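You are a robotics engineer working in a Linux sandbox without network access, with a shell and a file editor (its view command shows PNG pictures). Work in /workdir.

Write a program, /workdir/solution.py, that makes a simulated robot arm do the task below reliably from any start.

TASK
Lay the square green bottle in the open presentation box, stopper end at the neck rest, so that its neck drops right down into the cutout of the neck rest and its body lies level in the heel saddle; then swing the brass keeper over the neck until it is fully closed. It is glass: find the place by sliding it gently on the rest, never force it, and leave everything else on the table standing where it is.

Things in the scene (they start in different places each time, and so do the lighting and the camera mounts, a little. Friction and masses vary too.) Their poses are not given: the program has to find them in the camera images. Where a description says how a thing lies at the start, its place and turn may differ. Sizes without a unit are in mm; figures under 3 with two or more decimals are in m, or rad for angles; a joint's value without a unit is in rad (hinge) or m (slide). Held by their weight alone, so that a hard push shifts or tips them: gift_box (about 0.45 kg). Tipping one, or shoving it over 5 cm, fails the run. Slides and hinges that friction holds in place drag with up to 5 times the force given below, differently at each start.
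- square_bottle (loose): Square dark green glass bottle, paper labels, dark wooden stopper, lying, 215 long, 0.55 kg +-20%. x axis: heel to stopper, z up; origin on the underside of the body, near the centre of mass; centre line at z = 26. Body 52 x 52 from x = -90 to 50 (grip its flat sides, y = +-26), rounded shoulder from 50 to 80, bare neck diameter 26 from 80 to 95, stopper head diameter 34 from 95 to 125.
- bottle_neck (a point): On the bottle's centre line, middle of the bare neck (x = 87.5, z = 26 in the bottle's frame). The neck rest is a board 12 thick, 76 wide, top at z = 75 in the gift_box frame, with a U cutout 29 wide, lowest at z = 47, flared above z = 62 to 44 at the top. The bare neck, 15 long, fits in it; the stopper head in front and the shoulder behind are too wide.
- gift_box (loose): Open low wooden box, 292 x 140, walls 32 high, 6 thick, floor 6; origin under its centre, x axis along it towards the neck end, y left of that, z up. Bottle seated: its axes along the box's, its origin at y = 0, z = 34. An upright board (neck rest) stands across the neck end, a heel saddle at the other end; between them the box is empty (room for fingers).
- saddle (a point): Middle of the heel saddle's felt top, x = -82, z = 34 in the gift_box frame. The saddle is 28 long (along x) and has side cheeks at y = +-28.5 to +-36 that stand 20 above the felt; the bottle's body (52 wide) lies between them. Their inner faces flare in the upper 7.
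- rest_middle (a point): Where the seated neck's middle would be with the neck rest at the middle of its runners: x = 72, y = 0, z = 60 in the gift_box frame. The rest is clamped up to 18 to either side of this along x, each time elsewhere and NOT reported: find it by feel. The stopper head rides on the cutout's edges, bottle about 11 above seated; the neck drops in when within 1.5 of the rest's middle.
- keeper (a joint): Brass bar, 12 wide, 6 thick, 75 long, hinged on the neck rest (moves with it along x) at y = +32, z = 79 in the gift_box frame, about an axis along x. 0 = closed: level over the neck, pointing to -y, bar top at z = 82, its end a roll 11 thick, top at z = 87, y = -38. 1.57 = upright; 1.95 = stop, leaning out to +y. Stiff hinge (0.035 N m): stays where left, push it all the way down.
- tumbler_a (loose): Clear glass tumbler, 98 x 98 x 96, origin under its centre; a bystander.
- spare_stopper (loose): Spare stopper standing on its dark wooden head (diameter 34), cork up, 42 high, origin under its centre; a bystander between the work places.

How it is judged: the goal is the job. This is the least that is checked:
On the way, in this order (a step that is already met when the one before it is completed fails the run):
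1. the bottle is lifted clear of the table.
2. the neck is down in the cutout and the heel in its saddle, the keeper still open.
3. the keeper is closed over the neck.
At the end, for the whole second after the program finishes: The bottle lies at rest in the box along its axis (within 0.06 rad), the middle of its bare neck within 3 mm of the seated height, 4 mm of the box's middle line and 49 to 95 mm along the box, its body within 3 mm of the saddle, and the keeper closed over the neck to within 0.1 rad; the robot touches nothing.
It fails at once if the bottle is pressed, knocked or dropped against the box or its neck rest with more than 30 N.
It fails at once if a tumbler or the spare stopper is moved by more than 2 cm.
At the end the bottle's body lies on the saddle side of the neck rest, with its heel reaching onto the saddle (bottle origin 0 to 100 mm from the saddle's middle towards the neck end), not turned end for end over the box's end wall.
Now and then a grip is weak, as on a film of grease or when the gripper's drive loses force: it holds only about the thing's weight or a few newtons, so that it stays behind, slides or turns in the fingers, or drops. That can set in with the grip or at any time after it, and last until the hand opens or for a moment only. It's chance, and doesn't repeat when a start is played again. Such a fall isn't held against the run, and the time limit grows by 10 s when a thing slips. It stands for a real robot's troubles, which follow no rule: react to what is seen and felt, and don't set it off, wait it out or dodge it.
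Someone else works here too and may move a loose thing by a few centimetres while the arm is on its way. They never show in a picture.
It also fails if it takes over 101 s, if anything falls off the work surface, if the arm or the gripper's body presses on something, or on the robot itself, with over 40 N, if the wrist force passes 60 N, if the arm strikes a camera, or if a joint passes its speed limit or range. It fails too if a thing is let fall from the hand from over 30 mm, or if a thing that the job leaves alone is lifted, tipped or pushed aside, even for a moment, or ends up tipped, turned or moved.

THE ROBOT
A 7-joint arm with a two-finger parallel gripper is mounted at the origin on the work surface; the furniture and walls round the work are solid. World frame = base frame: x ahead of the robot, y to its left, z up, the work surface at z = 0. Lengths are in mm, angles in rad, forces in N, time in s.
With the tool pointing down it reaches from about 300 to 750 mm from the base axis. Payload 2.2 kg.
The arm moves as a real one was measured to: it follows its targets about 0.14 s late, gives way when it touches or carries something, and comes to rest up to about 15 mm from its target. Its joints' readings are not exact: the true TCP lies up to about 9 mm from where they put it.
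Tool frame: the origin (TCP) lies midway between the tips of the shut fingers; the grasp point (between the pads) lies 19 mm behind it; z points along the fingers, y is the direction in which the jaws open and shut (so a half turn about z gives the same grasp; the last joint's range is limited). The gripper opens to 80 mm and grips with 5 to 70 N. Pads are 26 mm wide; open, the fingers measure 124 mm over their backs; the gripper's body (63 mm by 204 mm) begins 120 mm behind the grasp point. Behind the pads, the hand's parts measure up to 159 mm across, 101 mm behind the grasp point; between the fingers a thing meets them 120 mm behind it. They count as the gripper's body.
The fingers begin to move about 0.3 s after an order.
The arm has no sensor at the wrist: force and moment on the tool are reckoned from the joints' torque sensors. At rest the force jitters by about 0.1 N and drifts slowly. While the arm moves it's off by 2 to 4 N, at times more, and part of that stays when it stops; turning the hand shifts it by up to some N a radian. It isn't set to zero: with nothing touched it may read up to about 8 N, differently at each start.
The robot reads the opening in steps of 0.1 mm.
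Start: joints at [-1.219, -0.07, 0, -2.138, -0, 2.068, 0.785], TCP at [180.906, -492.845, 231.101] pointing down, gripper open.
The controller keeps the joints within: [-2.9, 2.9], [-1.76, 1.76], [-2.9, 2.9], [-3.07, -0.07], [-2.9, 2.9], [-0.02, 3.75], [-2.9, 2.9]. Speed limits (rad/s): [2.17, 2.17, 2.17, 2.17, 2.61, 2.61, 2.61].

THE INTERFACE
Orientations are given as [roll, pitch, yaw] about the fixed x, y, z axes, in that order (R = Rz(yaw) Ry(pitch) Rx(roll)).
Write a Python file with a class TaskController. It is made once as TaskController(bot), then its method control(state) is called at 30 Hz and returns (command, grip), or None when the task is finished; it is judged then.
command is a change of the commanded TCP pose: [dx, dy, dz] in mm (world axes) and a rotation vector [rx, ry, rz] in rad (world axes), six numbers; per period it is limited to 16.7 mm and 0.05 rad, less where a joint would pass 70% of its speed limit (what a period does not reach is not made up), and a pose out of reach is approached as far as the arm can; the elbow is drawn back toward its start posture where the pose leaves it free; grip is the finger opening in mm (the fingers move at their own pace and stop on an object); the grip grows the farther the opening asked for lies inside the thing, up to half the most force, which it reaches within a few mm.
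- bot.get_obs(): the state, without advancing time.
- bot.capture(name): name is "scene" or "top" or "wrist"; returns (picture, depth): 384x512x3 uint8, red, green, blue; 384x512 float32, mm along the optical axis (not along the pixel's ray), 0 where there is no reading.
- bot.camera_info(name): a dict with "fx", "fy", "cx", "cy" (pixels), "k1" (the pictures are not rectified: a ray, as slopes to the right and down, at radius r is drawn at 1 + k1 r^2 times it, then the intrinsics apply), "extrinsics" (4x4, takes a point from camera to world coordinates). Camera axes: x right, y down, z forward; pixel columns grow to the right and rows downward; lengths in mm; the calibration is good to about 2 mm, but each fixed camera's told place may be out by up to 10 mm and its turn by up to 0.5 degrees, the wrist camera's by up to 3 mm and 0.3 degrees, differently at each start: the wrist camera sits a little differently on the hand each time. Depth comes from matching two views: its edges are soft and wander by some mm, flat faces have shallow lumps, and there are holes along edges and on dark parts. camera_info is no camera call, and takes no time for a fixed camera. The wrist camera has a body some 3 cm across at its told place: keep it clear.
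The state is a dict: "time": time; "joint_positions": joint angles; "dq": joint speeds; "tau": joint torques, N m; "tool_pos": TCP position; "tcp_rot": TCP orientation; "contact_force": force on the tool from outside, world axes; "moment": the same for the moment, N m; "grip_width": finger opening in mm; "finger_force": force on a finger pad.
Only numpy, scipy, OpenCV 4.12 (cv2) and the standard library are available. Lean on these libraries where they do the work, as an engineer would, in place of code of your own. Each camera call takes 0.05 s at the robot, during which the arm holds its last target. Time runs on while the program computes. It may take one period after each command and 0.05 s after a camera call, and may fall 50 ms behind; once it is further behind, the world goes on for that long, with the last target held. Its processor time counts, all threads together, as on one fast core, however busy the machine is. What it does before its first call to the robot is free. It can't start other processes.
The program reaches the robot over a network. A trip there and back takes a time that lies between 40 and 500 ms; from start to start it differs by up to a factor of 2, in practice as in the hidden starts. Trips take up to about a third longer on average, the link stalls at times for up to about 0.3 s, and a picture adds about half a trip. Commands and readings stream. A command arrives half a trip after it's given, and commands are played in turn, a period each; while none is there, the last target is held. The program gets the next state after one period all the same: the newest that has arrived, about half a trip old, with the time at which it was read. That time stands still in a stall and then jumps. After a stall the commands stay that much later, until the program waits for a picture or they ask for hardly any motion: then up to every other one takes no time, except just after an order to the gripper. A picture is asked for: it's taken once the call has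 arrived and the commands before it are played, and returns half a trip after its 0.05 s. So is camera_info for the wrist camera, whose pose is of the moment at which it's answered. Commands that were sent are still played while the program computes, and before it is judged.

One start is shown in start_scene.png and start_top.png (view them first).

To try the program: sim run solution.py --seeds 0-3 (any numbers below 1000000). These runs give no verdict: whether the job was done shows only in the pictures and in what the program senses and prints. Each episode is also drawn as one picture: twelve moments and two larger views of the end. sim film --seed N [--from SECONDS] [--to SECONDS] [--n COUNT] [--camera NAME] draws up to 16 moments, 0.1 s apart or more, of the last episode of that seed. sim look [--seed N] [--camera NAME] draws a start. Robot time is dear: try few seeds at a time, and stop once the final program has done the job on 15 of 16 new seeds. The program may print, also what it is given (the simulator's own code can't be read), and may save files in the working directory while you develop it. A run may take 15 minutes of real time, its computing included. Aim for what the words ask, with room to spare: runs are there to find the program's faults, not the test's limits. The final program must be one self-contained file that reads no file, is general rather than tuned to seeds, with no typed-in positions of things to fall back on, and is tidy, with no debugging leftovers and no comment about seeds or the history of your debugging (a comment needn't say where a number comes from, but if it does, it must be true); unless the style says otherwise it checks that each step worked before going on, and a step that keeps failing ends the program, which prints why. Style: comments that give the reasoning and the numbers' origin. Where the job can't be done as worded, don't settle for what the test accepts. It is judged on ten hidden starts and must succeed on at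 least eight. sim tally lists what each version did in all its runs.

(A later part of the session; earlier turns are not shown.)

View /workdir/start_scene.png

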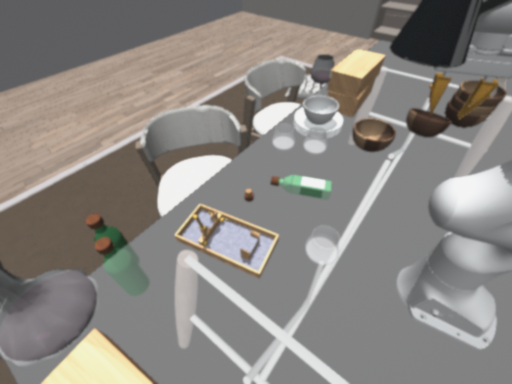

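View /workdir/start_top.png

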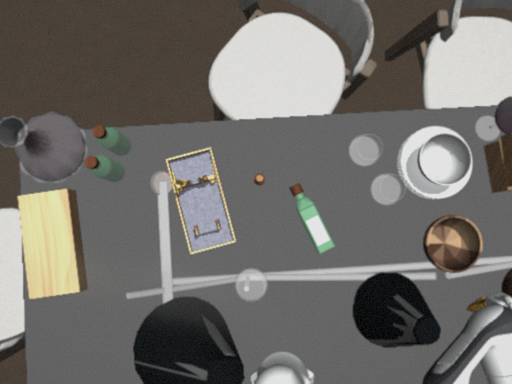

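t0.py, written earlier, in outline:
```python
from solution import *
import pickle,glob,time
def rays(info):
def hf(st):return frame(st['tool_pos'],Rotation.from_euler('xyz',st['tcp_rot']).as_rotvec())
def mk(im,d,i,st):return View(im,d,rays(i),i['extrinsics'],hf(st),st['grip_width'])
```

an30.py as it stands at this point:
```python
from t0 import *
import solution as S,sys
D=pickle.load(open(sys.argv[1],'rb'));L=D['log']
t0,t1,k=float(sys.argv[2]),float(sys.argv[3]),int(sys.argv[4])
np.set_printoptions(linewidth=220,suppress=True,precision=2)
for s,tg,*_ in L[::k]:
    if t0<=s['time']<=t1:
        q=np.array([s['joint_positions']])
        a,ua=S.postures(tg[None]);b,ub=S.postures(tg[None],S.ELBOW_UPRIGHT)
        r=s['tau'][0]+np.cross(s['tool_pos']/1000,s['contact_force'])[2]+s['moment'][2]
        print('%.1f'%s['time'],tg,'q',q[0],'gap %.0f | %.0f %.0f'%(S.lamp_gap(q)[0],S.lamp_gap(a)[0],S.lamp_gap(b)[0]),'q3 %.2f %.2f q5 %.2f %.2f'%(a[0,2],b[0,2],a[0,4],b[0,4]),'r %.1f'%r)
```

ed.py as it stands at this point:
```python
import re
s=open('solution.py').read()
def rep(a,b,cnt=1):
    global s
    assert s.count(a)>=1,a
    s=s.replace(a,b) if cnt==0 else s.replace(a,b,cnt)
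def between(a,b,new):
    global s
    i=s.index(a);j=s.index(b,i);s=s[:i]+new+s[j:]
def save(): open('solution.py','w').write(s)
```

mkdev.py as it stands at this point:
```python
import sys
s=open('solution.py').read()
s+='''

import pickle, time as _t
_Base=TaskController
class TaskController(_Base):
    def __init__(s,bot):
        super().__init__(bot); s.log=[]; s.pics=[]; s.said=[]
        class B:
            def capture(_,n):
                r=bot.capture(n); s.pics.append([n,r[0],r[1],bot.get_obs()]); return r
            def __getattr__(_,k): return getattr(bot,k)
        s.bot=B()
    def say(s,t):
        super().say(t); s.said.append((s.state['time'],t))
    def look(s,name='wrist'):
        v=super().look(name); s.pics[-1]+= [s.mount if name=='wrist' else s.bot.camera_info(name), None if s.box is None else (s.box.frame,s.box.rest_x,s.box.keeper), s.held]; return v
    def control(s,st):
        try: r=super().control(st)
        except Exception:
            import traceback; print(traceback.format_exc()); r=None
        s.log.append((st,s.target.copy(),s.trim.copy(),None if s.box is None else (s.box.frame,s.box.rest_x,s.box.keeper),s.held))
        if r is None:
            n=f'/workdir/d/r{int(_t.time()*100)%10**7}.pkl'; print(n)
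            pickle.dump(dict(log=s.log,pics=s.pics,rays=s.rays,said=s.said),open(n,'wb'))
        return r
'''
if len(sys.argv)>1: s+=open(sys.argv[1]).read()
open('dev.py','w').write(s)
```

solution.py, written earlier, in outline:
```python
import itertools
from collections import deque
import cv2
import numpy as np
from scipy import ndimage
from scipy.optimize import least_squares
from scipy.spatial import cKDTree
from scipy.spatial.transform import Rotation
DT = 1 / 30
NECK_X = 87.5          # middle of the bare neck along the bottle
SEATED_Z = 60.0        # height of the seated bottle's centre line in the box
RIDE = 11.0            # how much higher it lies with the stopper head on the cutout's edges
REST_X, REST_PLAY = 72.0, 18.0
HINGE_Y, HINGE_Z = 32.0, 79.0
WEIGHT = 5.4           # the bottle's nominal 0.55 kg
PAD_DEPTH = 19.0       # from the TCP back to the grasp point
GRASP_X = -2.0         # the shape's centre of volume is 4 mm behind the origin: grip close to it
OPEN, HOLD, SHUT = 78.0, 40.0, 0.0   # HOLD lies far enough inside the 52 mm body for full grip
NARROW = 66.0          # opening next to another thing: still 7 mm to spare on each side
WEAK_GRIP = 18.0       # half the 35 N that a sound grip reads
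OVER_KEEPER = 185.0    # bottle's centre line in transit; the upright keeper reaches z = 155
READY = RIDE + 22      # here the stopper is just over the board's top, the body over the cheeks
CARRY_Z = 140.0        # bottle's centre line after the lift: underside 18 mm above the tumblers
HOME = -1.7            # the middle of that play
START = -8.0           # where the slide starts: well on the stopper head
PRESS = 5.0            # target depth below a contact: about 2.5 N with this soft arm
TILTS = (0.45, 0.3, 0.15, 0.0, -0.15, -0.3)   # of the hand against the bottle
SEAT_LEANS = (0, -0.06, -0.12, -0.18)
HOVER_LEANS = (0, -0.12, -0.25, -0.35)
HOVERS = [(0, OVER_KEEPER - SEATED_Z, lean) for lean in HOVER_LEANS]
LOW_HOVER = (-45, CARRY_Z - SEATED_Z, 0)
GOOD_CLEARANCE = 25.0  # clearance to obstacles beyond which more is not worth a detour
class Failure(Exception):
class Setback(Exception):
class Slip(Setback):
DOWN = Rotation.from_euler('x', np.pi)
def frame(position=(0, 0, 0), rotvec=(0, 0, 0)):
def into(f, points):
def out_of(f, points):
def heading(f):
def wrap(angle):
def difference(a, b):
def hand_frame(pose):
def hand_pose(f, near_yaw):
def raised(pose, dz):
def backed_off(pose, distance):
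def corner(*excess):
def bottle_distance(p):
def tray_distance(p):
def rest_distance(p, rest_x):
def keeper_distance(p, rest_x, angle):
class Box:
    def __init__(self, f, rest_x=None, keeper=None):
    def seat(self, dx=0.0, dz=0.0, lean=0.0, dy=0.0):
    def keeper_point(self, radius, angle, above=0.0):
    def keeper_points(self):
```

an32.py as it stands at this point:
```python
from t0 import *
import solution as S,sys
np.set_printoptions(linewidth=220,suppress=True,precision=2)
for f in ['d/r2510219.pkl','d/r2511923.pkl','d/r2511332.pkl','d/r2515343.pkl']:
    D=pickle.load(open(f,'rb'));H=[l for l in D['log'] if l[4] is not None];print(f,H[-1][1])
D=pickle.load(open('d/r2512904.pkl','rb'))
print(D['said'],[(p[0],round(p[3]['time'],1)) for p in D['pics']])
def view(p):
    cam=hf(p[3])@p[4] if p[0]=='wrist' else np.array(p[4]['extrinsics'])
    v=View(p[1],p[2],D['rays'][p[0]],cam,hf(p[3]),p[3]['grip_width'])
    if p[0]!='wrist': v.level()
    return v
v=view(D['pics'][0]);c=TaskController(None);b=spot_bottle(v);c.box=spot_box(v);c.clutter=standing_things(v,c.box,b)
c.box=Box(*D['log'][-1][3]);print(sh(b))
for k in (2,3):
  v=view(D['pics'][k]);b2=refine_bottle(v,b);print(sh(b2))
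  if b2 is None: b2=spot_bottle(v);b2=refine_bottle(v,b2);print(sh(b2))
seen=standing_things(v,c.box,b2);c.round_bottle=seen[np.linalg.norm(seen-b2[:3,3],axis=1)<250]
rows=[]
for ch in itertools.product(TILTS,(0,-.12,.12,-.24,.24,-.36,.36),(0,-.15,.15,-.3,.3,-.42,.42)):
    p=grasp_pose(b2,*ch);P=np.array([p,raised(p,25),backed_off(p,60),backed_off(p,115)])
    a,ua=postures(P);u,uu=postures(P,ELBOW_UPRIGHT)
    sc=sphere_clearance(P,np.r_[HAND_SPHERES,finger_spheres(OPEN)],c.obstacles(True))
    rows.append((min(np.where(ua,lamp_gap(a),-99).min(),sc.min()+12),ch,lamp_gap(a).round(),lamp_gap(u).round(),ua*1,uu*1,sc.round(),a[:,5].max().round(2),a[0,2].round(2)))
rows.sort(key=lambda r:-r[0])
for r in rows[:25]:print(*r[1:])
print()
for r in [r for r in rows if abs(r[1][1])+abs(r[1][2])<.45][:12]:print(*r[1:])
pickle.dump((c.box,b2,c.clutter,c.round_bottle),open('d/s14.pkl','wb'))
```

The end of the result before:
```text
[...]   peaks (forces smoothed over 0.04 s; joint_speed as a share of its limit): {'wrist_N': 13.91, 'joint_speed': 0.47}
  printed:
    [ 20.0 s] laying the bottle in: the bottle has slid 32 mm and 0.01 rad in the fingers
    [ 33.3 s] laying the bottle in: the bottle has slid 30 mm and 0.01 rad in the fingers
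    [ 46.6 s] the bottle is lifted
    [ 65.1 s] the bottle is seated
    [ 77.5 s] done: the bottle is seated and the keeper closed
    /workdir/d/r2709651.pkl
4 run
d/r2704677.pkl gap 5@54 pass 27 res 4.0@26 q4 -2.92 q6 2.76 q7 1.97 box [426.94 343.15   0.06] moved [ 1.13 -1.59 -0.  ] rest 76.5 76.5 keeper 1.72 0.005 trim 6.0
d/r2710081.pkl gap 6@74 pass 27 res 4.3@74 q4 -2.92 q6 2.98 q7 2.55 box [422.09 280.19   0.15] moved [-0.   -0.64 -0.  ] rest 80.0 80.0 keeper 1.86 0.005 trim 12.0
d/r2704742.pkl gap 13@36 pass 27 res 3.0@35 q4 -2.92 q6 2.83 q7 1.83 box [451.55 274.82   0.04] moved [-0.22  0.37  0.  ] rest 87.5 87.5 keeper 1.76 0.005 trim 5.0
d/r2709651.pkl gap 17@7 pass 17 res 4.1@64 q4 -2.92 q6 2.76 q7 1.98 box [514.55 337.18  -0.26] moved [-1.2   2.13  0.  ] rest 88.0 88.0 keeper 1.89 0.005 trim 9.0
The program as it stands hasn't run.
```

```bash
cd /workdir && sim tally dev.py | tail -2; cat > an43.py <<'EOF'
from t0 import *
import sys
np.set_printoptions(linewidth=220,suppress=True,precision=1)
def show(f,a,b,k):
    print(f)
    for s,tg,tr,bx,h in pickle.load(open(f,'rb'))['log'][::k]:
        if a<s['time']<b: print('%.1f'%s['time'],s['tool_pos'],'tgt',tg[:3],'w %.1f f %.1f'%(s['grip_width'],s['finger_force']),s['contact_force'])
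show('d/r2710081.pkl',20,24,10);show('d/r2710081.pkl',36.5,40.5,8);show('d/r2709651.pkl',17,33.5,20)
EOF
python3 an43.py; python3 an30.py d/r2710081.pkl 72 76 8;python3 an30.py d/r2704677.pkl 52 56 8
```

```text
version 24, dev.py: 2 runs, on seeds 210,212; peak wrist force 10 N, highest fall 0 mm, largest shift of a thing to be left alone 2 mm
version 25, dev.py as it stands: 4 runs, on seeds 52,54,210,212; peak wrist force 14 N, highest fall 0 mm, largest shift of a thing to be left alone 0 mm
d/r2710081.pkl
20.1 [ 658.  -112.    21.1] tgt [ 659.1 -114.7   12.3] w 66.0 f 0.0 [-0.3 -0.9 -2.2]
20.4 [ 659.7 -114.8   13.9] tgt [ 659.1 -114.7   12.3] w 66.0 f 0.0 [-2.2 -0.6 -1.8]
20.8 [ 660.5 -115.2   12.8] tgt [ 659.1 -114.7   12.3] w 66.0 f 0.0 [-3.  -2.1 -2.4]
21.1 [ 663.  -115.2   13.8] tgt [ 659.1 -114.7   12.3] w 66.0 f 0.0 [-0.3 -3.2 -1.2]
21.4 [ 661.7 -116.2   13.4] tgt [ 659.1 -114.7   12.3] w 54.3 f 1.5 [-3.9 -2.5 -0.6]
21.8 [ 661.  -116.8   13.3] tgt [ 659.1 -114.7   15. ] w 50.7 f 28.0 [-0.1 -2.4 -1. ]
22.1 [ 661.1 -116.7   13.4] tgt [ 659.1 -114.7   31.4] w 50.7 f 27.8 [ 0.5 -3.1 -3.7]
22.4 [ 662.6 -117.1   22. ] tgt [ 659.1 -114.7   37.3] w 50.6 f 27.8 [-2.2 -3.  -5.2]
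22.8 [ 664.6 -119.2   40.6] tgt [ 659.1 -114.7   37.3] w 49.5 f 27.8 [-2.7 -2.3 -3. ]
23.6 [ 664.2 -117.5   43.7] tgt [ 659.1 -114.7   37.3] w 49.1 f 27.8 [-0.1 -4.5 -2.3]
23.9 [ 664.1 -117.5   43.7] tgt [ 659.1 -114.7   30.5] w 49.1 f 27.8 [ 0.5 -4.5 -2. ]
d/r2710081.pkl
36.7 [ 658.5 -112.4   17.4] tgt [ 661.3 -114.4   11.9] w 69.3 f 0.0 [-0.2 -2.3 -0.9]
37.0 [ 659.9 -114.5   13. ] tgt [ 661.3 -114.4   11.9] w 69.3 f 0.0 [ 0.8 -0.9  0.4]
37.3 [ 661.  -114.9   13.4] tgt [ 661.3 -114.4   11.9] w 69.3 f 0.0 [-0.2 -1.1 -0.3]
37.5 [ 662.7 -114.6   14. ] tgt [ 661.3 -114.4   11.9] w 69.3 f 0.0 [-0.7 -2.  -2. ]
37.8 [ 663.  -115.    14.2] tgt [ 661.3 -114.4   11.9] w 60.1 f 0.0 [-1.1 -1.3 -3. ]
38.1 [ 663.  -114.9   14.1] tgt [ 661.3 -114.4   12.4] w 50.4 f 35.0 [-0.2 -0.5 -2.7]
38.3 [ 663.  -114.9   14.1] tgt [ 661.3 -114.4   21.9] w 50.4 f 35.0 [ 0.2 -0.2 -2.2]
38.6 [ 663.1 -114.7   14.9] tgt [ 661.3 -114.4   34.6] w 50.3 f 35.0 [-1.6 -1.6 -8.4]
38.9 [ 664.1 -116.4   25.6] tgt [ 661.3 -114.4   36.9] w 50.3 f 35.0 [-1.8 -2.4 -6.1]
39.1 [ 664.9 -116.5   36.6] tgt [ 661.3 -114.4   36.9] w 50.3 f 35.0 [-1.4 -2.8 -6.9]
39.8 [ 662.4 -115.3   34.9] tgt [ 661.3 -114.4   52.2] w 50.3 f 35.0 [ 0.1 -3.4 -6.2]
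40.1 [ 663.4 -115.9   41.7] tgt [ 661.3 -114.4  105.5] w 49.1 f 35.0 [-0.9 -0.2 -6.5]
40.3 [ 666.5 -118.5   90.3] tgt [ 661.3 -114.4  138.9] w 40.2 f 0.0 [-2.1 -3.  -1.4]
d/r2709651.pkl
17.2 [454.3 -95.3  18.9] tgt [457.2 -97.1   9. ] w 78.0 f 0.0 [ 2.9  1.  -0.9]
17.9 [456.6 -96.5   9.5] tgt [457.2 -97.1   9. ] w 78.0 f 0.0 [ 2.7  1.5 -0. ]
18.5 [457.  -96.9   9.6] tgt [457.2 -97.1   9.5] w 50.3 f 35.0 [1.8 1.6 0.5]
19.2 [ 458.6 -100.2   26.9] tgt [457.2 -97.1  33.9] w 51.3 f 10.7 [ 2.2 -0.3 -1.4]
20.4 [459.9 -99.1  40.7] tgt [457.2 -97.1  34. ] w 50.6 f 10.7 [ 2.   1.6 -1. ]
21.0 [459.4 -96.8  37.3] tgt [457.2 -97.1  19.5] w 50.9 f 10.7 [ 1.  -0.2 -0. ]
21.7 [459.  -94.8  17.6] tgt [457.2 -97.1   9. ] w 51.5 f 10.7 [ 0.9 -0.3 -0.8]
22.4 [458.9 -94.6  14.5] tgt [458.9 -94.6  14.7] w 51.5 f 10.7 [ 2.  -0.5 -0.8]
23.0 [459.1 -93.5  14.5] tgt [458.1 -91.5  34.4] w 78.0 f 0.0 [ 2.7  0.4 -0.8]
23.7 [459.7 -85.9  64. ] tgt [456.3 -85.3  76.6] w 78.0 f 0.0 [ 2.2  0.6 -0.8]
24.3 [458.8 -86.3 107. ] tgt [456.3 -85.3 150. ] w 78.0 f 0.0 [ 1.8  1.  -1.4]
25.8 [457.2 -84.4 145.2] tgt [456.8 -76.2 120.5] w 78.0 f 0.0 [ 2.6 -0.8 -0.1]
27.1 [457.8 -73.9 118. ] tgt [458.3 -79.9 100.9] w 78.0 f 0.0 [ 1.9  0.6 -0.6]
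27.8 [456.6 -83.7  64.6] tgt [460.7 -86.   69. ] w 78.0 f 0.0 [ 2.4  0.4 -0.3]
28.9 [463.6 -85.5  68.9] tgt [460.4 -86.1  65.8] w 78.0 f 0.0 [ 3.   0.7 -1.8]
29.5 [459.4 -87.3  50.4] tgt [461.  -91.8  22.8] w 78.0 f 0.0 [ 2.2 -0.8 -1.6]
30.1 [459.9 -93.   15.8] tgt [461.6 -94.    8.9] w 78.0 f 0.0 [1.1 0.4 0.3]
30.9 [461.8 -95.   10. ] tgt [461.6 -94.    8.9] w 78.0 f 0.0 [ 2.4  0.  -1.4]
31.5 [461.5 -95.5   9.6] tgt [461.6 -94.    8.9] w 50.3 f 35.0 [1.7 1.2 0.9]
32.2 [461.8 -95.7  10.9] tgt [461.6 -94.   33.1] w 50.5 f 30.7 [ 1.3  0.8 -2.9]
32.8 [ 464.2 -100.8   38.8] tgt [461.6 -94.   33.9] w 49.3 f 30.7 [ 2.9 -0.4 -4.4]
72.0 [430.39 282.23 169.08   0.15   0.     0.3 ] q [ 0.74 -0.19 -0.12 -2.53 -0.33  2.6   1.51] gap 19 | 21 21 q3 0.05 0.00 q5 -0.25 -0.27 r 0.7
72.8 [437.64 282.79 169.11   0.15   0.     0.3 ] q [ 0.74 -0.19 -0.12 -2.54 -0.31  2.6   1.5 ] gap 20 | 20 19 q3 0.05 0.00 q5 -0.25 -0.26 r -0.2
73.1 [485.94 286.53 169.3    0.15   0.     0.3 ] q [ 0.74 -0.19 -0.12 -2.54 -0.31  2.6   1.5 ] gap 20 | 20 20 q3 0.02 -0.00 q5 -0.23 -0.24 r -1.6
73.3 [539.69 290.69 169.52   0.15   0.     0.3 ] q [ 0.71 -0.15 -0.12 -2.48 -0.27  2.6   1.44] gap 16 | 11 11 q3 -0.02 -0.00 q5 -0.20 -0.21 r -1.4
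73.6 [584.79 294.18 169.7    0.15   0.     0.3 ] q [ 0.67  0.01 -0.14 -2.31 -0.21  2.6   1.33] gap 17 | 9 9 q3 -0.04 -0.00 q5 -0.17 -0.18 r -0.7
73.9 [635.13 299.87 169.92   0.15  -0.01   0.29] q [ 0.64  0.11 -0.14 -2.17 -0.17  2.57  1.27] gap 7 | 23 24 q3 -0.05 -0.00 q5 -0.14 -0.16 r -1.2
74.2 [616.4  317.34 170.     0.15  -0.08   0.22] q [ 0.6   0.25 -0.14 -1.98 -0.12  2.51  1.2 ] gap 12 | 21 22 q3 -0.07 -0.00 q5 -0.18 -0.21 r -0.1
74.4 [556.93 341.   170.     0.15  -0.18   0.12] q [ 0.6   0.34 -0.12 -1.83 -0.12  2.39  1.2 ] gap 23 | 17 16 q3 -0.08 -0.00 q5 -0.22 -0.25 r 4.3
74.7 [503.2  362.37 170.     0.15  -0.27   0.03] q [ 0.7   0.35 -0.1  -1.77 -0.19  2.19  1.32] gap 19 | 25 23 q3 -0.09 -0.00 q5 -0.23 -0.26 r 0.4
75.0 [487.23 368.72 170.     0.15  -0.3   -0.  ] q [ 0.79  0.35 -0.08 -1.73 -0.22  1.98  1.43] gap 20 | 30 28 q3 -0.09 -0.00 q5 -0.22 -0.26 r -0.6
75.2 [487.23 368.72 161.52   0.15  -0.3    0.  ] q [ 0.83  0.38 -0.07 -1.68 -0.23  1.89  1.48] gap 29 | 34 31 q3 -0.09 -0.00 q5 -0.22 -0.26 r -0.7
75.5 [487.23 368.72 137.2    0.15  -0.3    0.  ] q [ 0.83  0.4  -0.08 -1.67 -0.23  1.89  1.48] gap 33 | 42 41 q3 -0.09 -0.00 q5 -0.22 -0.26 r -0.9
75.8 [487.23 368.72 124.77   0.15  -0.3    0.  ] q [ 0.83  0.41 -0.08 -1.7  -0.23  1.94  1.48] gap 39 | 47 46 q3 -0.10 -0.00 q5 -0.22 -0.27 r -0.9
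52.2 [434.08 342.09 172.05   0.06   0.     0.45] q [ 0.72 -0.1   0.04 -2.47 -0.59  2.65  1.96] gap 23 | 21 21 q3 0.07 0.00 q5 -0.60 -0.62 r -1.6
52.4 [434.08 342.09 172.05   0.06   0.     0.45] q [ 0.71 -0.11  0.04 -2.49 -0.6   2.66  1.97] gap 22 | 21 21 q3 0.07 0.00 q5 -0.60 -0.62 r -0.8
53.2 [444.22 354.12 171.72   0.06  -0.02   0.38] q [ 0.71 -0.11  0.04 -2.49 -0.6   2.66  1.97] gap 22 | 20 19 q3 0.02 -0.00 q5 -0.48 -0.48 r -0.6
53.5 [464.36 378.03 171.07   0.06  -0.07   0.23] q [ 0.71 -0.08  0.04 -2.42 -0.5   2.57  1.87] gap 19 | 11 10 q3 -0.04 -0.00 q5 -0.28 -0.29 r 0.6
53.7 [481.34 398.18 170.52   0.06  -0.11   0.11] q [ 0.71  0.05  0.05 -2.19 -0.32  2.37  1.7 ] gap 12 | 14 13 q3 -0.05 -0.00 q5 -0.17 -0.19 r 1.0
54.0 [495.05 414.44 170.07   0.06  -0.14   0.02] q [ 0.71  0.21  0.05 -1.95 -0.23  2.18  1.61] gap 6 | 32 31 q3 -0.05 -0.00 q5 -0.11 -0.13 r 0.1
54.2 [497.26 417.07 169.67   0.06  -0.15   0.  ] q [ 0.71  0.38  0.05 -1.69 -0.16  1.99  1.55] gap 24 | 37 36 q3 -0.05 -0.00 q5 -0.10 -0.12 r -0.1
54.5 [497.26 417.07 155.     0.06  -0.15   0.  ] q [ 0.71  0.45  0.05 -1.58 -0.15  1.94  1.53] gap 38 | 42 42 q3 -0.05 -0.00 q5 -0.10 -0.13 r 0.4
54.6 [497.26 417.07 135.72   0.06  -0.15   0.  ] q [ 0.71  0.46  0.05 -1.58 -0.14  1.94  1.53] gap 39 | 50 49 q3 -0.05 -0.00 q5 -0.10 -0.13 r 0.6
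55.0 [497.26 417.07 133.88   0.06  -0.15   0.  ] q [ 0.72  0.47  0.04 -1.6  -0.14  1.97  1.53] gap 46 | 50 50 q3 -0.05 -0.00 q5 -0.10 -0.13 r 1.7
55.3 [497.26 417.07 133.88   0.06  -0.15   0.  ] q [ 0.73  0.48  0.03 -1.63 -0.14  2.01  1.54] gap 52 | 50 50 q3 -0.05 -0.00 q5 -0.10 -0.13 r 0.7
55.6 [497.26 417.07 133.88   0.06  -0.15   0.  ] q [ 0.73  0.48  0.02 -1.63 -0.14  2.02  1.54] gap 53 | 50 50 q3 -0.05 -0.00 q5 -0.10 -0.13 r 0.9
55.9 [497.26 417.07 133.88   0.06  -0.15   0.  ] q [ 0.73  0.48  0.01 -1.63 -0.14  2.02  1.53] gap 52 | 50 50 q3 -0.05 -0.00 q5 -0.10 -0.13 r 0.4
```

```bash
cd /workdir && diff sol_v23.py solution.py | grep '^>' ; awk 'length>100{print FNR": "length}' solution.py
```

```text
> NARROW = 66.0          # opening next to another thing: still 7 mm to spare on each side
> CARRY_Z = 140.0        # bottle's centre line after the lift: underside 18 mm above the tumblers
> # Where the bottle waits for the first picture with the box, as (dy, dz, lean) from the seat:
> # above the keeper, or, to pass under the higher lamp, lower down on the side away from it.
> HOVERS = [(0, OVER_KEEPER - SEATED_Z, lean) for lean in HOVER_LEANS]
> LOW_HOVER = (-45, CARRY_Z - SEATED_Z, 0)
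>     def seat(self, dx=0.0, dz=0.0, lean=0.0, dy=0.0):
>         """Frame of the seated bottle, moved along the box's axes and rolled by lean."""
>         return self.frame @ frame([self.rest_x - NECK_X + dx, dy, SEATED_Z + dz], [lean, 0, 0])
> # No camera sees under the shades. A touch on the higher lamp placed something, taken to be its
> # bulb, about 30 mm below the rim; both lamps are given one. In rim radii:
> BULB_RADIUS, BULB_ABOVE_RIM = 0.4, 0.12
>     return np.array([(x, side * (opening / 2 + r), z, r) for x in (-5, 5) for side in (-1, 1)
>         shade = np.where(off_rim, np.hypot(out, up), np.maximum(flank, -up))
>         bulb = (np.hypot(out + rim_radius, up - BULB_ABOVE_RIM * rim_radius)
>                 - BULB_RADIUS * rim_radius)
>         gap = np.minimum(gap, (np.minimum(shade, bulb) - radii).min(1))
>     p, area = p[other], area[other]
>     _, cube = np.unique(np.rint(p / 10) @ [10 ** 6, 10 ** 3, 1], return_inverse=True)
>     surface = np.bincount(cube, area)
>     means = np.array([np.bincount(cube, area * c) / surface for c in p.T]).T
>     return means[surface > 25]
> 
> 
> def with_upright_walls(points):
>     """A tumbler's thin rim reads up to 12 mm too narrow, its foot about right. So each point
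>     is repeated at the greatest height seen next to it, and halfway up to there.
>     """
>     tops = points.copy()
>     tops[:, 2] = [points[near, 2].max()
>                   for near in cKDTree(points[:, :2]).query_ball_point(points[:, :2], 20)]
>     return np.r_[points, tops, (points + tops) / 2]
>     Things that the hand passes are seen close up, so their gap is put on another scale than the
>     lamps': 11 mm is ample, but 3 mm is not enough, as the moving hand sways by up to 6 mm.
>     by_hand = np.interp(sphere_clearance(poses, spheres, obstacles),
>                         [-48, 0, 11], [-21, -3, GOOD_CLEARANCE])
>     gaps = np.minimum(arm_clearance(poses), by_hand)
>         self.opening = OPEN          # how far the fingers may open where the bottle lies
>             # The forearm can only meet the lamps: step aside, to where there is more room.
>             aside = self.pose() + np.outer([30, -30], [0, 1, 0, 0, 0, 0])
>             self.target = aside[np.argmax(lamp_gap(postures(aside)[0]))]
>         # From overhead, a tumbler's rim reads about 20 mm too low.
>         clutter = np.r_[self.clutter, self.clutter + [0, 0, 20]]
>         points = [clutter, self.box.keeper_points()]
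>             # What has been seen close up takes the place of its rougher overhead picture.
>             seen_again = cKDTree(self.round_bottle[:, :2]).query(clutter[:, :2])[0] < 25
>             points[0] = np.r_[clutter[~seen_again], self.round_bottle]
>         # Detours over the middle of the table, where the hand can turn clear of the lower lamp,
>         # and farther out, where the forearm dips under the higher one.
>         spots = (500, 30), (520, 130), (560, 230), (660, 300)
>         for spot, turned in itertools.product(spots, (0, 0.5, 1)):
>         choices = list(itertools.product((0.3, 0.15, 0.45), (0, -0.15, -0.3, 0.15),
>                                          (0, 25, 50, -25)))
>         penalties = [10 * (abs(tilt - 0.3) + abs(roll)) + abs(y) / 25 for tilt, roll, y in choices]
>     def hover_pose(self, held, bottle):
>         """The hand pose to which a bottle is first brought, from where it is now."""
>         misses_keeper = into(self.box.frame, bottle[:3, 3])[1] < -100
>         hovers = HOVERS + [LOW_HOVER] * int(misses_keeper)
>         poses = np.array([self.holding(self.box.seat(START, dz, lean, dy), held)
>                           for dy, dz, lean in hovers])
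>         penalties = [20 * abs(lean) + abs(dy) / 45 for dy, _, lean in hovers]
>         return poses[np.argmin(crowding(arm_clearance(poses) + 5) + penalties)]
> 
>     def tilt_penalties(self, bottle):
>         view of neck and rest, but the forearm must also miss the lamps.
>             lean, cost = self.best_lean(held, (0, READY), SEAT_LEANS)
>             way_down = np.linspace(self.hover_pose(held, bottle),
>                                    self.holding(self.box.seat(START, READY, lean), held), 7)
>         only if a square one would come within about 5 mm of something. Also sets the opening:
>         narrower if the fingers' backs would otherwise pass within 14 mm of another thing.
>         penalties = list(self.tilt_penalties(bottle))
>         things = self.obstacles(low=True)
>         best = best_option(options, penalties, np.r_[HAND_SPHERES, finger_spheres(NARROW)], things)
>         room = sphere_clearance(np.array(options[best]), finger_spheres(OPEN), things).min()
>         _, roll, skew = choices[best]
>         # An askew hand needs the sine's share of body and pad in addition.
>         least = NARROW + 26 * (abs(roll) + abs(skew))
>         self.opening = np.clip(OPEN - 2 * (14 - room), min(least, OPEN), OPEN)
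>         spheres = np.r_[HAND_SPHERES, finger_spheres(NARROW)]
>         costs += (regrasp_costs + self.tilt_penalties(bottle)).min(1)
>         near = np.linalg.norm(seen - bottle[:3, 3], axis=1) < 250
>         self.round_bottle = with_upright_walls(seen[near])
>         if self.opening < OPEN:   # little room: line up first, then go down slowly
>             fingers = finger_spheres(self.opening)
>             if sphere_clearance(grasp[None], fingers, self.obstacles(low=True))[0] < -3:
>                 raise Setback('there is no room for the fingers beside the bottle')
>             yield from self.set_fingers(self.opening)
>             yield from self.move(backed_off(grasp, 55), speed=70)
>             yield from self.settle(within=2)
>             yield from self.move(grasp, speed=30, force_limit=12)
>         else:
>             yield from self.move(backed_off(grasp, 48), grasp, speed=70, force_limit=12)
>             yield from self.travel(self.hover_pose(self.held, self.hand() @ self.held))
>         in_box = np.all(np.abs(into(self.box.frame, self.target[:3])[:2]) < [146, 70])
>         yield from self.set_fingers(OPEN if in_box else self.opening)
>         choices = list(itertools.product((0, 0.15, 0.3), (0, -0.15, -0.3, 0.15)))
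>         penalties = [10 * tilt + 5 * abs(roll) for tilt, roll in choices]
```

```bash
cd /workdir && cat > e18.py <<'EOF'
from ed import *
rep("""        # An askew hand needs the sine's share of body and pad in addition.
        least = NARROW + 26 * (abs(roll) + abs(skew))
""","""        least = NARROW + 26 * (abs(roll) + abs(skew))   # askew, the 26 mm pads take more room
""")
rep("""# No camera sees under the shades. A touch on the higher lamp placed something, taken to be its
# bulb, about 30 mm below the rim; both lamps are given one. In rim radii:""",
"""# No camera sees under the shades. The joint readings at a contact with the higher lamp put
# something, taken to be its bulb, 30 mm below the rim; both lamps are given one. In rim radii:""")
rep('''    """A tumbler's thin rim reads up to 12 mm too narrow, its foot about right. So each point
    is repeated at the greatest height seen next to it, and halfway up to there.
''','''    """The points, each repeated at the greatest height seen next to it and halfway up to there.

    A tumbler's radius reads about right at its foot, but up to 12 mm too small at its thin rim.
''')
save()
EOF
python3 e18.py; python3 -c "
from solution import *
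class V: points=np.zeros((5,3));area=np.ones(5)
s=standing_things(V,Box(frame()),frame());print(s.shape,with_upright_walls(s).shape)"; awk 'length>100{print FNR": "length}' solution.py; sim run solution.py --seeds 300-307 2>&1 | grep -v drawn; sim tally | tail -1
```

```text
(0, 3) (0, 3)
seed 300: ran (49.93 s, 2.41 s of it while the program computed)
  peaks (forces smoothed over 0.04 s; joint_speed as a share of its limit): {'wrist_N': 8.53, 'joint_speed': 0.48}; upsets: ['square_bottle was moved 15 mm at 4.6 s']
  printed:
    [ 20.3 s] the bottle is lifted
    [ 37.2 s] the bottle is seated
    [ 48.4 s] done: the bottle is seated and the keeper closed
seed 301: ran (44.8 s, 2.17 s of it while the program computed)
  peaks (forces smoothed over 0.04 s; joint_speed as a share of its limit): {'wrist_N': 9.86, 'joint_speed': 0.47}; upsets: ['square_bottle was moved 23 mm at 3.9 s']
  printed:
    [ 17.1 s] the bottle is lifted
    [ 33.7 s] the bottle is seated
    [ 43.3 s] done: the bottle is seated and the keeper closed
seed 302: ran (58.2 s, 3.09 s of it while the program computed)
  peaks (forces smoothed over 0.04 s; joint_speed as a share of its limit): {'wrist_N': 7.18, 'joint_speed': 0.51}; upsets: ['square_bottle was moved 35 mm at 4.9 s']
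  printed:
    [ 18.2 s] the bottle is lifted
    [ 18.9 s] laying the bottle in: the bottle slipped out of the fingers
    [ 28.6 s] the bottle is lifted
    [ 45.2 s] the bottle is seated
    [ 56.7 s] done: the bottle is seated and the keeper closed
seed 303: ran (60.74 s, 3.05 s of it while the program computed)
  peaks (forces smoothed over 0.04 s; joint_speed as a share of its limit): {'wrist_N': 7.68, 'joint_speed': 0.52}
  printed:
    [ 18.3 s] no square grip is possible here: shifting the bottle first
    [ 32.4 s] the bottle is lifted
    [ 49.8 s] the bottle is seated
    [ 59.2 s] done: the bottle is seated and the keeper closed
seed 304: ran (49.98 s, 2.12 s of it while the program computed)
  peaks (forces smoothed over 0.04 s; joint_speed as a share of its limit): {'wrist_N': 8.7, 'joint_speed': 0.47}
  printed:
    [ 19.6 s] the bottle is lifted
    [ 37.6 s] the bottle is seated
    [ 48.5 s] done: the bottle is seated and the keeper closed
seed 305: ran (49.16 s, 2.19 s of it while the program computed)
  peaks (forces smoothed over 0.04 s; joint_speed as a share of its limit): {'wrist_N': 8.73, 'joint_speed': 0.46}; upsets: ['square_bottle was moved 32 mm at 4.1 s']
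  printed:
    [ 18.4 s] the bottle is lifted
    [ 34.3 s] the bottle is seated
    [ 47.6 s] done: the bottle is seated and the keeper closed
seed 306: ran (18.82 s, 3.56 s of it while the program computed)
  peaks (forces smoothed over 0.04 s; joint_speed as a share of its limit): {'wrist_N': 2.05, 'joint_speed': 0.45}; upsets: ['square_bottle was moved 31 mm at 3.4 s']
  printed:
    [ 11.5 s] laying the bottle in: there is no posture in which the arm can get there
    [ 12.9 s] laying the bottle in: there is no posture in which the arm can get there
    [ 14.0 s] laying the bottle in: there is no posture in which the arm can get there
    [ 15.0 s] laying the bottle in: there is no posture in which the arm can get there
    [ 16.1 s] laying the bottle in: there is no posture in which the arm can get there
    [ 17.0 s] laying the bottle in: there is no posture in which the arm can get there
    [ 17.0 s] giving up: laying the bottle in failed 6 times
seed 307: ran (45.91 s, 2.12 s of it while the program computed)
  peaks (forces smoothed over 0.04 s; joint_speed as a share of its limit): {'wrist_N': 10.04, 'joint_speed': 0.46}
  printed:
    [ 18.3 s] the bottle is lifted
    [ 35.0 s] the bottle is seated
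    [ 44.4 s] done: the bottle is seated and the keeper closed
8 run
version 26, solution.py as it stands: 8 runs, on seeds 300-307; peak wrist force 10 N, highest fall 0 mm, largest shift of a thing to be left alone 0 mm
```

```bash
cd /workdir && cp $(ls -t pics/film_*_306.png | head -1) m.png; python3 mkdev.py; sim run dev.py --seeds 306 > o.txt; tail -4 o.txt; sed -e "s#^for f in \['d/r2510219.*#for f in []:#" -e "s#d/r2512904.pkl#$(grep -o 'd/r.*pkl' o.txt)#" an32.py > an44.py; python3 an44.py
```

View /workdir/m.png

```text
    [ 17.1 s] giving up: laying the bottle in failed 6 times
    /workdir/d/r2735584.pkl
seed 306 drawn, picture: /workdir/pics/film_83_306.png
1 run
[(11.4917, 'laying the bottle in: there is no posture in which the arm can get there'), (12.9583, 'laying the bottle in: there is no posture in which the arm can get there'), (14.0083, 'laying the bottle in: there is no posture in which the arm can get there'), (15.0083, 'laying the bottle in: there is no posture in which the arm can get there'), (16.1167, 'laying the bottle in: there is no posture in which the arm can get there'), (17.1417, 'laying the bottle in: there is no posture in which the arm can get there'), (17.1417, 'giving up: laying the bottle in failed 6 times')] [('top', 0.1), ('wrist', 7.8), ('wrist', 11.5), ('wrist', 13.0), ('wrist', 14.0), ('wrist', 15.0), ('wrist', 16.1), ('wrist', 17.1)]
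[ 424.   -188.     26.26    0.      0.04    0.94]
None
[ 392.86 -214.66   25.06   -0.01    0.      0.97]
[ 393.19 -211.11   24.58   -0.02    0.      0.97]
(-0.3, -0.36, -0.42) [-10.   5.  38.  45.] [-12.   5.  38.  44.] [1 1 1 1] [1 1 1 1] [44. 44. 44. 44.] 2.58 -0.08
(-0.3, -0.36, -0.3) [-12.   6.  42.  41.] [-13.   5.  41.  39.] [1 1 1 1] [1 1 1 1] [44. 44. 44. 44.] 2.64 -0.07
(-0.3, -0.36, -0.15) [-14.   6.  47.  39.] [-15.   6.  45.  36.] [1 1 1 1] [1 1 1 1] [44. 44. 44. 44.] 2.71 -0.06
(-0.3, 0.36, 0.42) [-15. -10.   9.  30.] [-21. -14.   6.  28.] [1 1 1 1] [1 1 1 1] [44. 44. 44. 44.] 2.24 -0.1
(-0.3, -0.24, -0.42) [-18.  -4.  24.  31.] [-20.  -5.  24.  31.] [1 1 1 1] [1 1 1 1] [44. 44. 44. 44.] 2.57 -0.09
(-0.3, -0.36, 0) [-18.   4.  51.  40.] [-18.   4.  49.  36.] [1 1 1 1] [1 1 1 1] [44. 44. 44. 44.] 2.78 -0.04
(-0.3, -0.24, -0.3) [-18.  -3.  28.  28.] [-20.  -3.  28.  27.] [1 1 1 1] [1 1 1 1] [44. 44. 44. 44.] 2.62 -0.09
(-0.3, 0.36, 0.3) [-18. -14.   4.  23.] [-24. -18.   0.  21.] [1 1 1 1] [1 1 1 1] [44. 44. 44. 44.] 2.2 -0.1
(-0.3, -0.24, -0.15) [-19.  -2.  34.  26.] [-21.  -2.  33.  25.] [1 1 1 1] [1 1 1 1] [44. 44. 44. 44.] 2.69 -0.08
(-0.15, -0.36, -0.42) [-19.   3.  45.  26.] [-20.   3.  43.  23.] [1 1 1 1] [1 1 1 1] [44. 44. 44. 44.] 2.78 -0.06
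(0.15, -0.24, 0.3) [-21.  -8.  -7. -20.] [-20.  -8.  -7. -20.] [1 1 1 1] [1 1 1 1] [44. 44. 44. 44.] 2.92 0.09
(-0.3, -0.24, 0) [-21.  -1.  39.  26.] [-22.  -1.  38.  24.] [1 1 1 1] [1 1 1 1] [44. 44. 44. 44.] 2.75 -0.08
(-0.3, 0.24, 0.42) [-22. -13.   7.  31.] [-26. -16.   6.  31.] [1 1 1 1] [1 1 1 1] [44. 44. 44. 44.] 2.4 -0.1
(-0.15, -0.36, -0.3) [-22.   2.  49.  30.] [-22.   2.  47.  26.] [1 1 1 1] [1 1 1 1] [44. 44. 44. 44.] 2.84 -0.06
(-0.3, -0.36, 0.15) [-23.   2.  53.  47.] [-23.   2.  51.  39.] [1 1 1 1] [1 1 1 1] [44. 44. 44. 44.] 2.85 -0.03
(-0.3, 0.36, 0.15) [-24. -20.  -4.  14.] [-30. -24.  -7.  11.] [1 1 1 1] [1 1 1 1] [44. 44. 44. 44.] 2.15 -0.09
(-0.3, 0.24, 0.3) [-24. -17.   2.  24.] [-29. -19.   0.  24.] [1 1 1 1] [1 1 1 1] [44. 44. 44. 44.] 2.36 -0.09
(-0.3, -0.24, 0.15) [-24.  -1.  43.  29.] [-25.  -1.  42.  26.] [1 1 1 1] [1 1 1 1] [44. 44. 44. 44.] 2.82 -0.07
(-0.15, -0.24, -0.42) [-24.  -4.  32.  12.] [-26.  -4.  31.  11.] [1 1 1 1] [1 1 1 1] [44. 44. 44. 44.] 2.77 -0.08
(-0.3, -0.12, -0.15) [-25. -10.  18.  19.] [-27. -11.  18.  19.] [1 1 1 1] [1 1 1 1] [44. 44. 44. 44.] 2.62 -0.09
(-0.3, -0.12, 0) [-25.  -8.  23.  18.] [-27.  -8.  23.  17.] [1 1 1 1] [1 1 1 1] [44. 44. 44. 44.] 2.68 -0.09
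(-0.15, -0.24, -0.3) [-25.  -3.  36.  14.] [-26.  -3.  34.  13.] [1 1 1 1] [1 1 1 1] [44. 44. 44. 44.] 2.82 -0.08
(0.3, -0.12, -0.42) [-25. -12.  -8. -14.] [-24. -12.  -9. -14.] [1 1 1 1] [1 1 1 1] [44. 44. 44. 44.] 2.96 0.1
(0.0, -0.24, -0.42) [-25.   0.  32. -17.] [-26.   0.  32. -17.] [1 1 1 1] [1 1 1 1] [44. 44. 44. 44.] 2.99 -0.11
(-0.3, -0.12, -0.3) [-25. -13.  13.  22.] [-28. -13.  13.  22.] [1 1 1 1] [1 1 1 1] [44. 44. 44. 44.] 2.56 -0.09

(-0.3, -0.36, 0) [-18.   4.  51.  40.] [-18.   4.  49.  36.] [1 1 1 1] [1 1 1 1] [44. 44. 44. 44.] 2.78 -0.04
(-0.3, -0.24, -0.15) [-19.  -2.  34.  26.] [-21.  -2.  33.  25.] [1 1 1 1] [1 1 1 1] [44. 44. 44. 44.] 2.69 -0.08
(-0.3, -0.24, 0) [-21.  -1.  39.  26.] [-22.  -1.  38.  24.] [1 1 1 1] [1 1 1 1] [44. 44. 44. 44.] 2.75 -0.08
(-0.3, -0.24, 0.15) [-24.  -1.  43.  29.] [-25.  -1.  42.  26.] [1 1 1 1] [1 1 1 1] [44. 44. 44. 44.] 2.82 -0.07
(-0.3, -0.12, -0.15) [-25. -10.  18.  19.] [-27. -11.  18.  19.] [1 1 1 1] [1 1 1 1] [44. 44. 44. 44.] 2.62 -0.09
(-0.3, -0.12, 0) [-25.  -8.  23.  18.] [-27.  -8.  23.  17.] [1 1 1 1] [1 1 1 1] [44. 44. 44. 44.] 2.68 -0.09
(-0.3, -0.12, -0.3) [-25. -13.  13.  22.] [-28. -13.  13.  22.] [1 1 1 1] [1 1 1 1] [44. 44. 44. 44.] 2.56 -0.09
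(-0.3, -0.12, 0.15) [-25.  -7.  29.  19.] [-27.  -7.  28.  18.] [1 1 1 1] [1 1 1 1] [44. 44. 44. 44.] 2.74 -0.09
(-0.15, -0.24, -0.15) [-26.  -2.  40.  16.] [-27.  -2.  39.  16.] [1 1 1 1] [1 1 1 1] [44. 44. 44. 44.] 2.88 -0.09
(0.15, -0.12, 0) [-26.  -7.   6. -24.] [-25.  -7.   6. -24.] [1 1 1 1] [1 1 1 1] [44. 44. 44. 44.] 2.9 0.09
(-0.3, 0.12, 0.3) [-27. -15.   7.  25.] [-30. -16.   7.  25.] [1 1 1 1] [1 1 1 1] [44. 44. 44. 44.] 2.52 -0.09
(-0.3, -0.12, 0.3) [-27.  -6.  33.  21.] [-28.  -6.  32.  19.] [1 1 1 1] [1 1 1 1] [44. 44. 44. 44.] 2.8 -0.09
```

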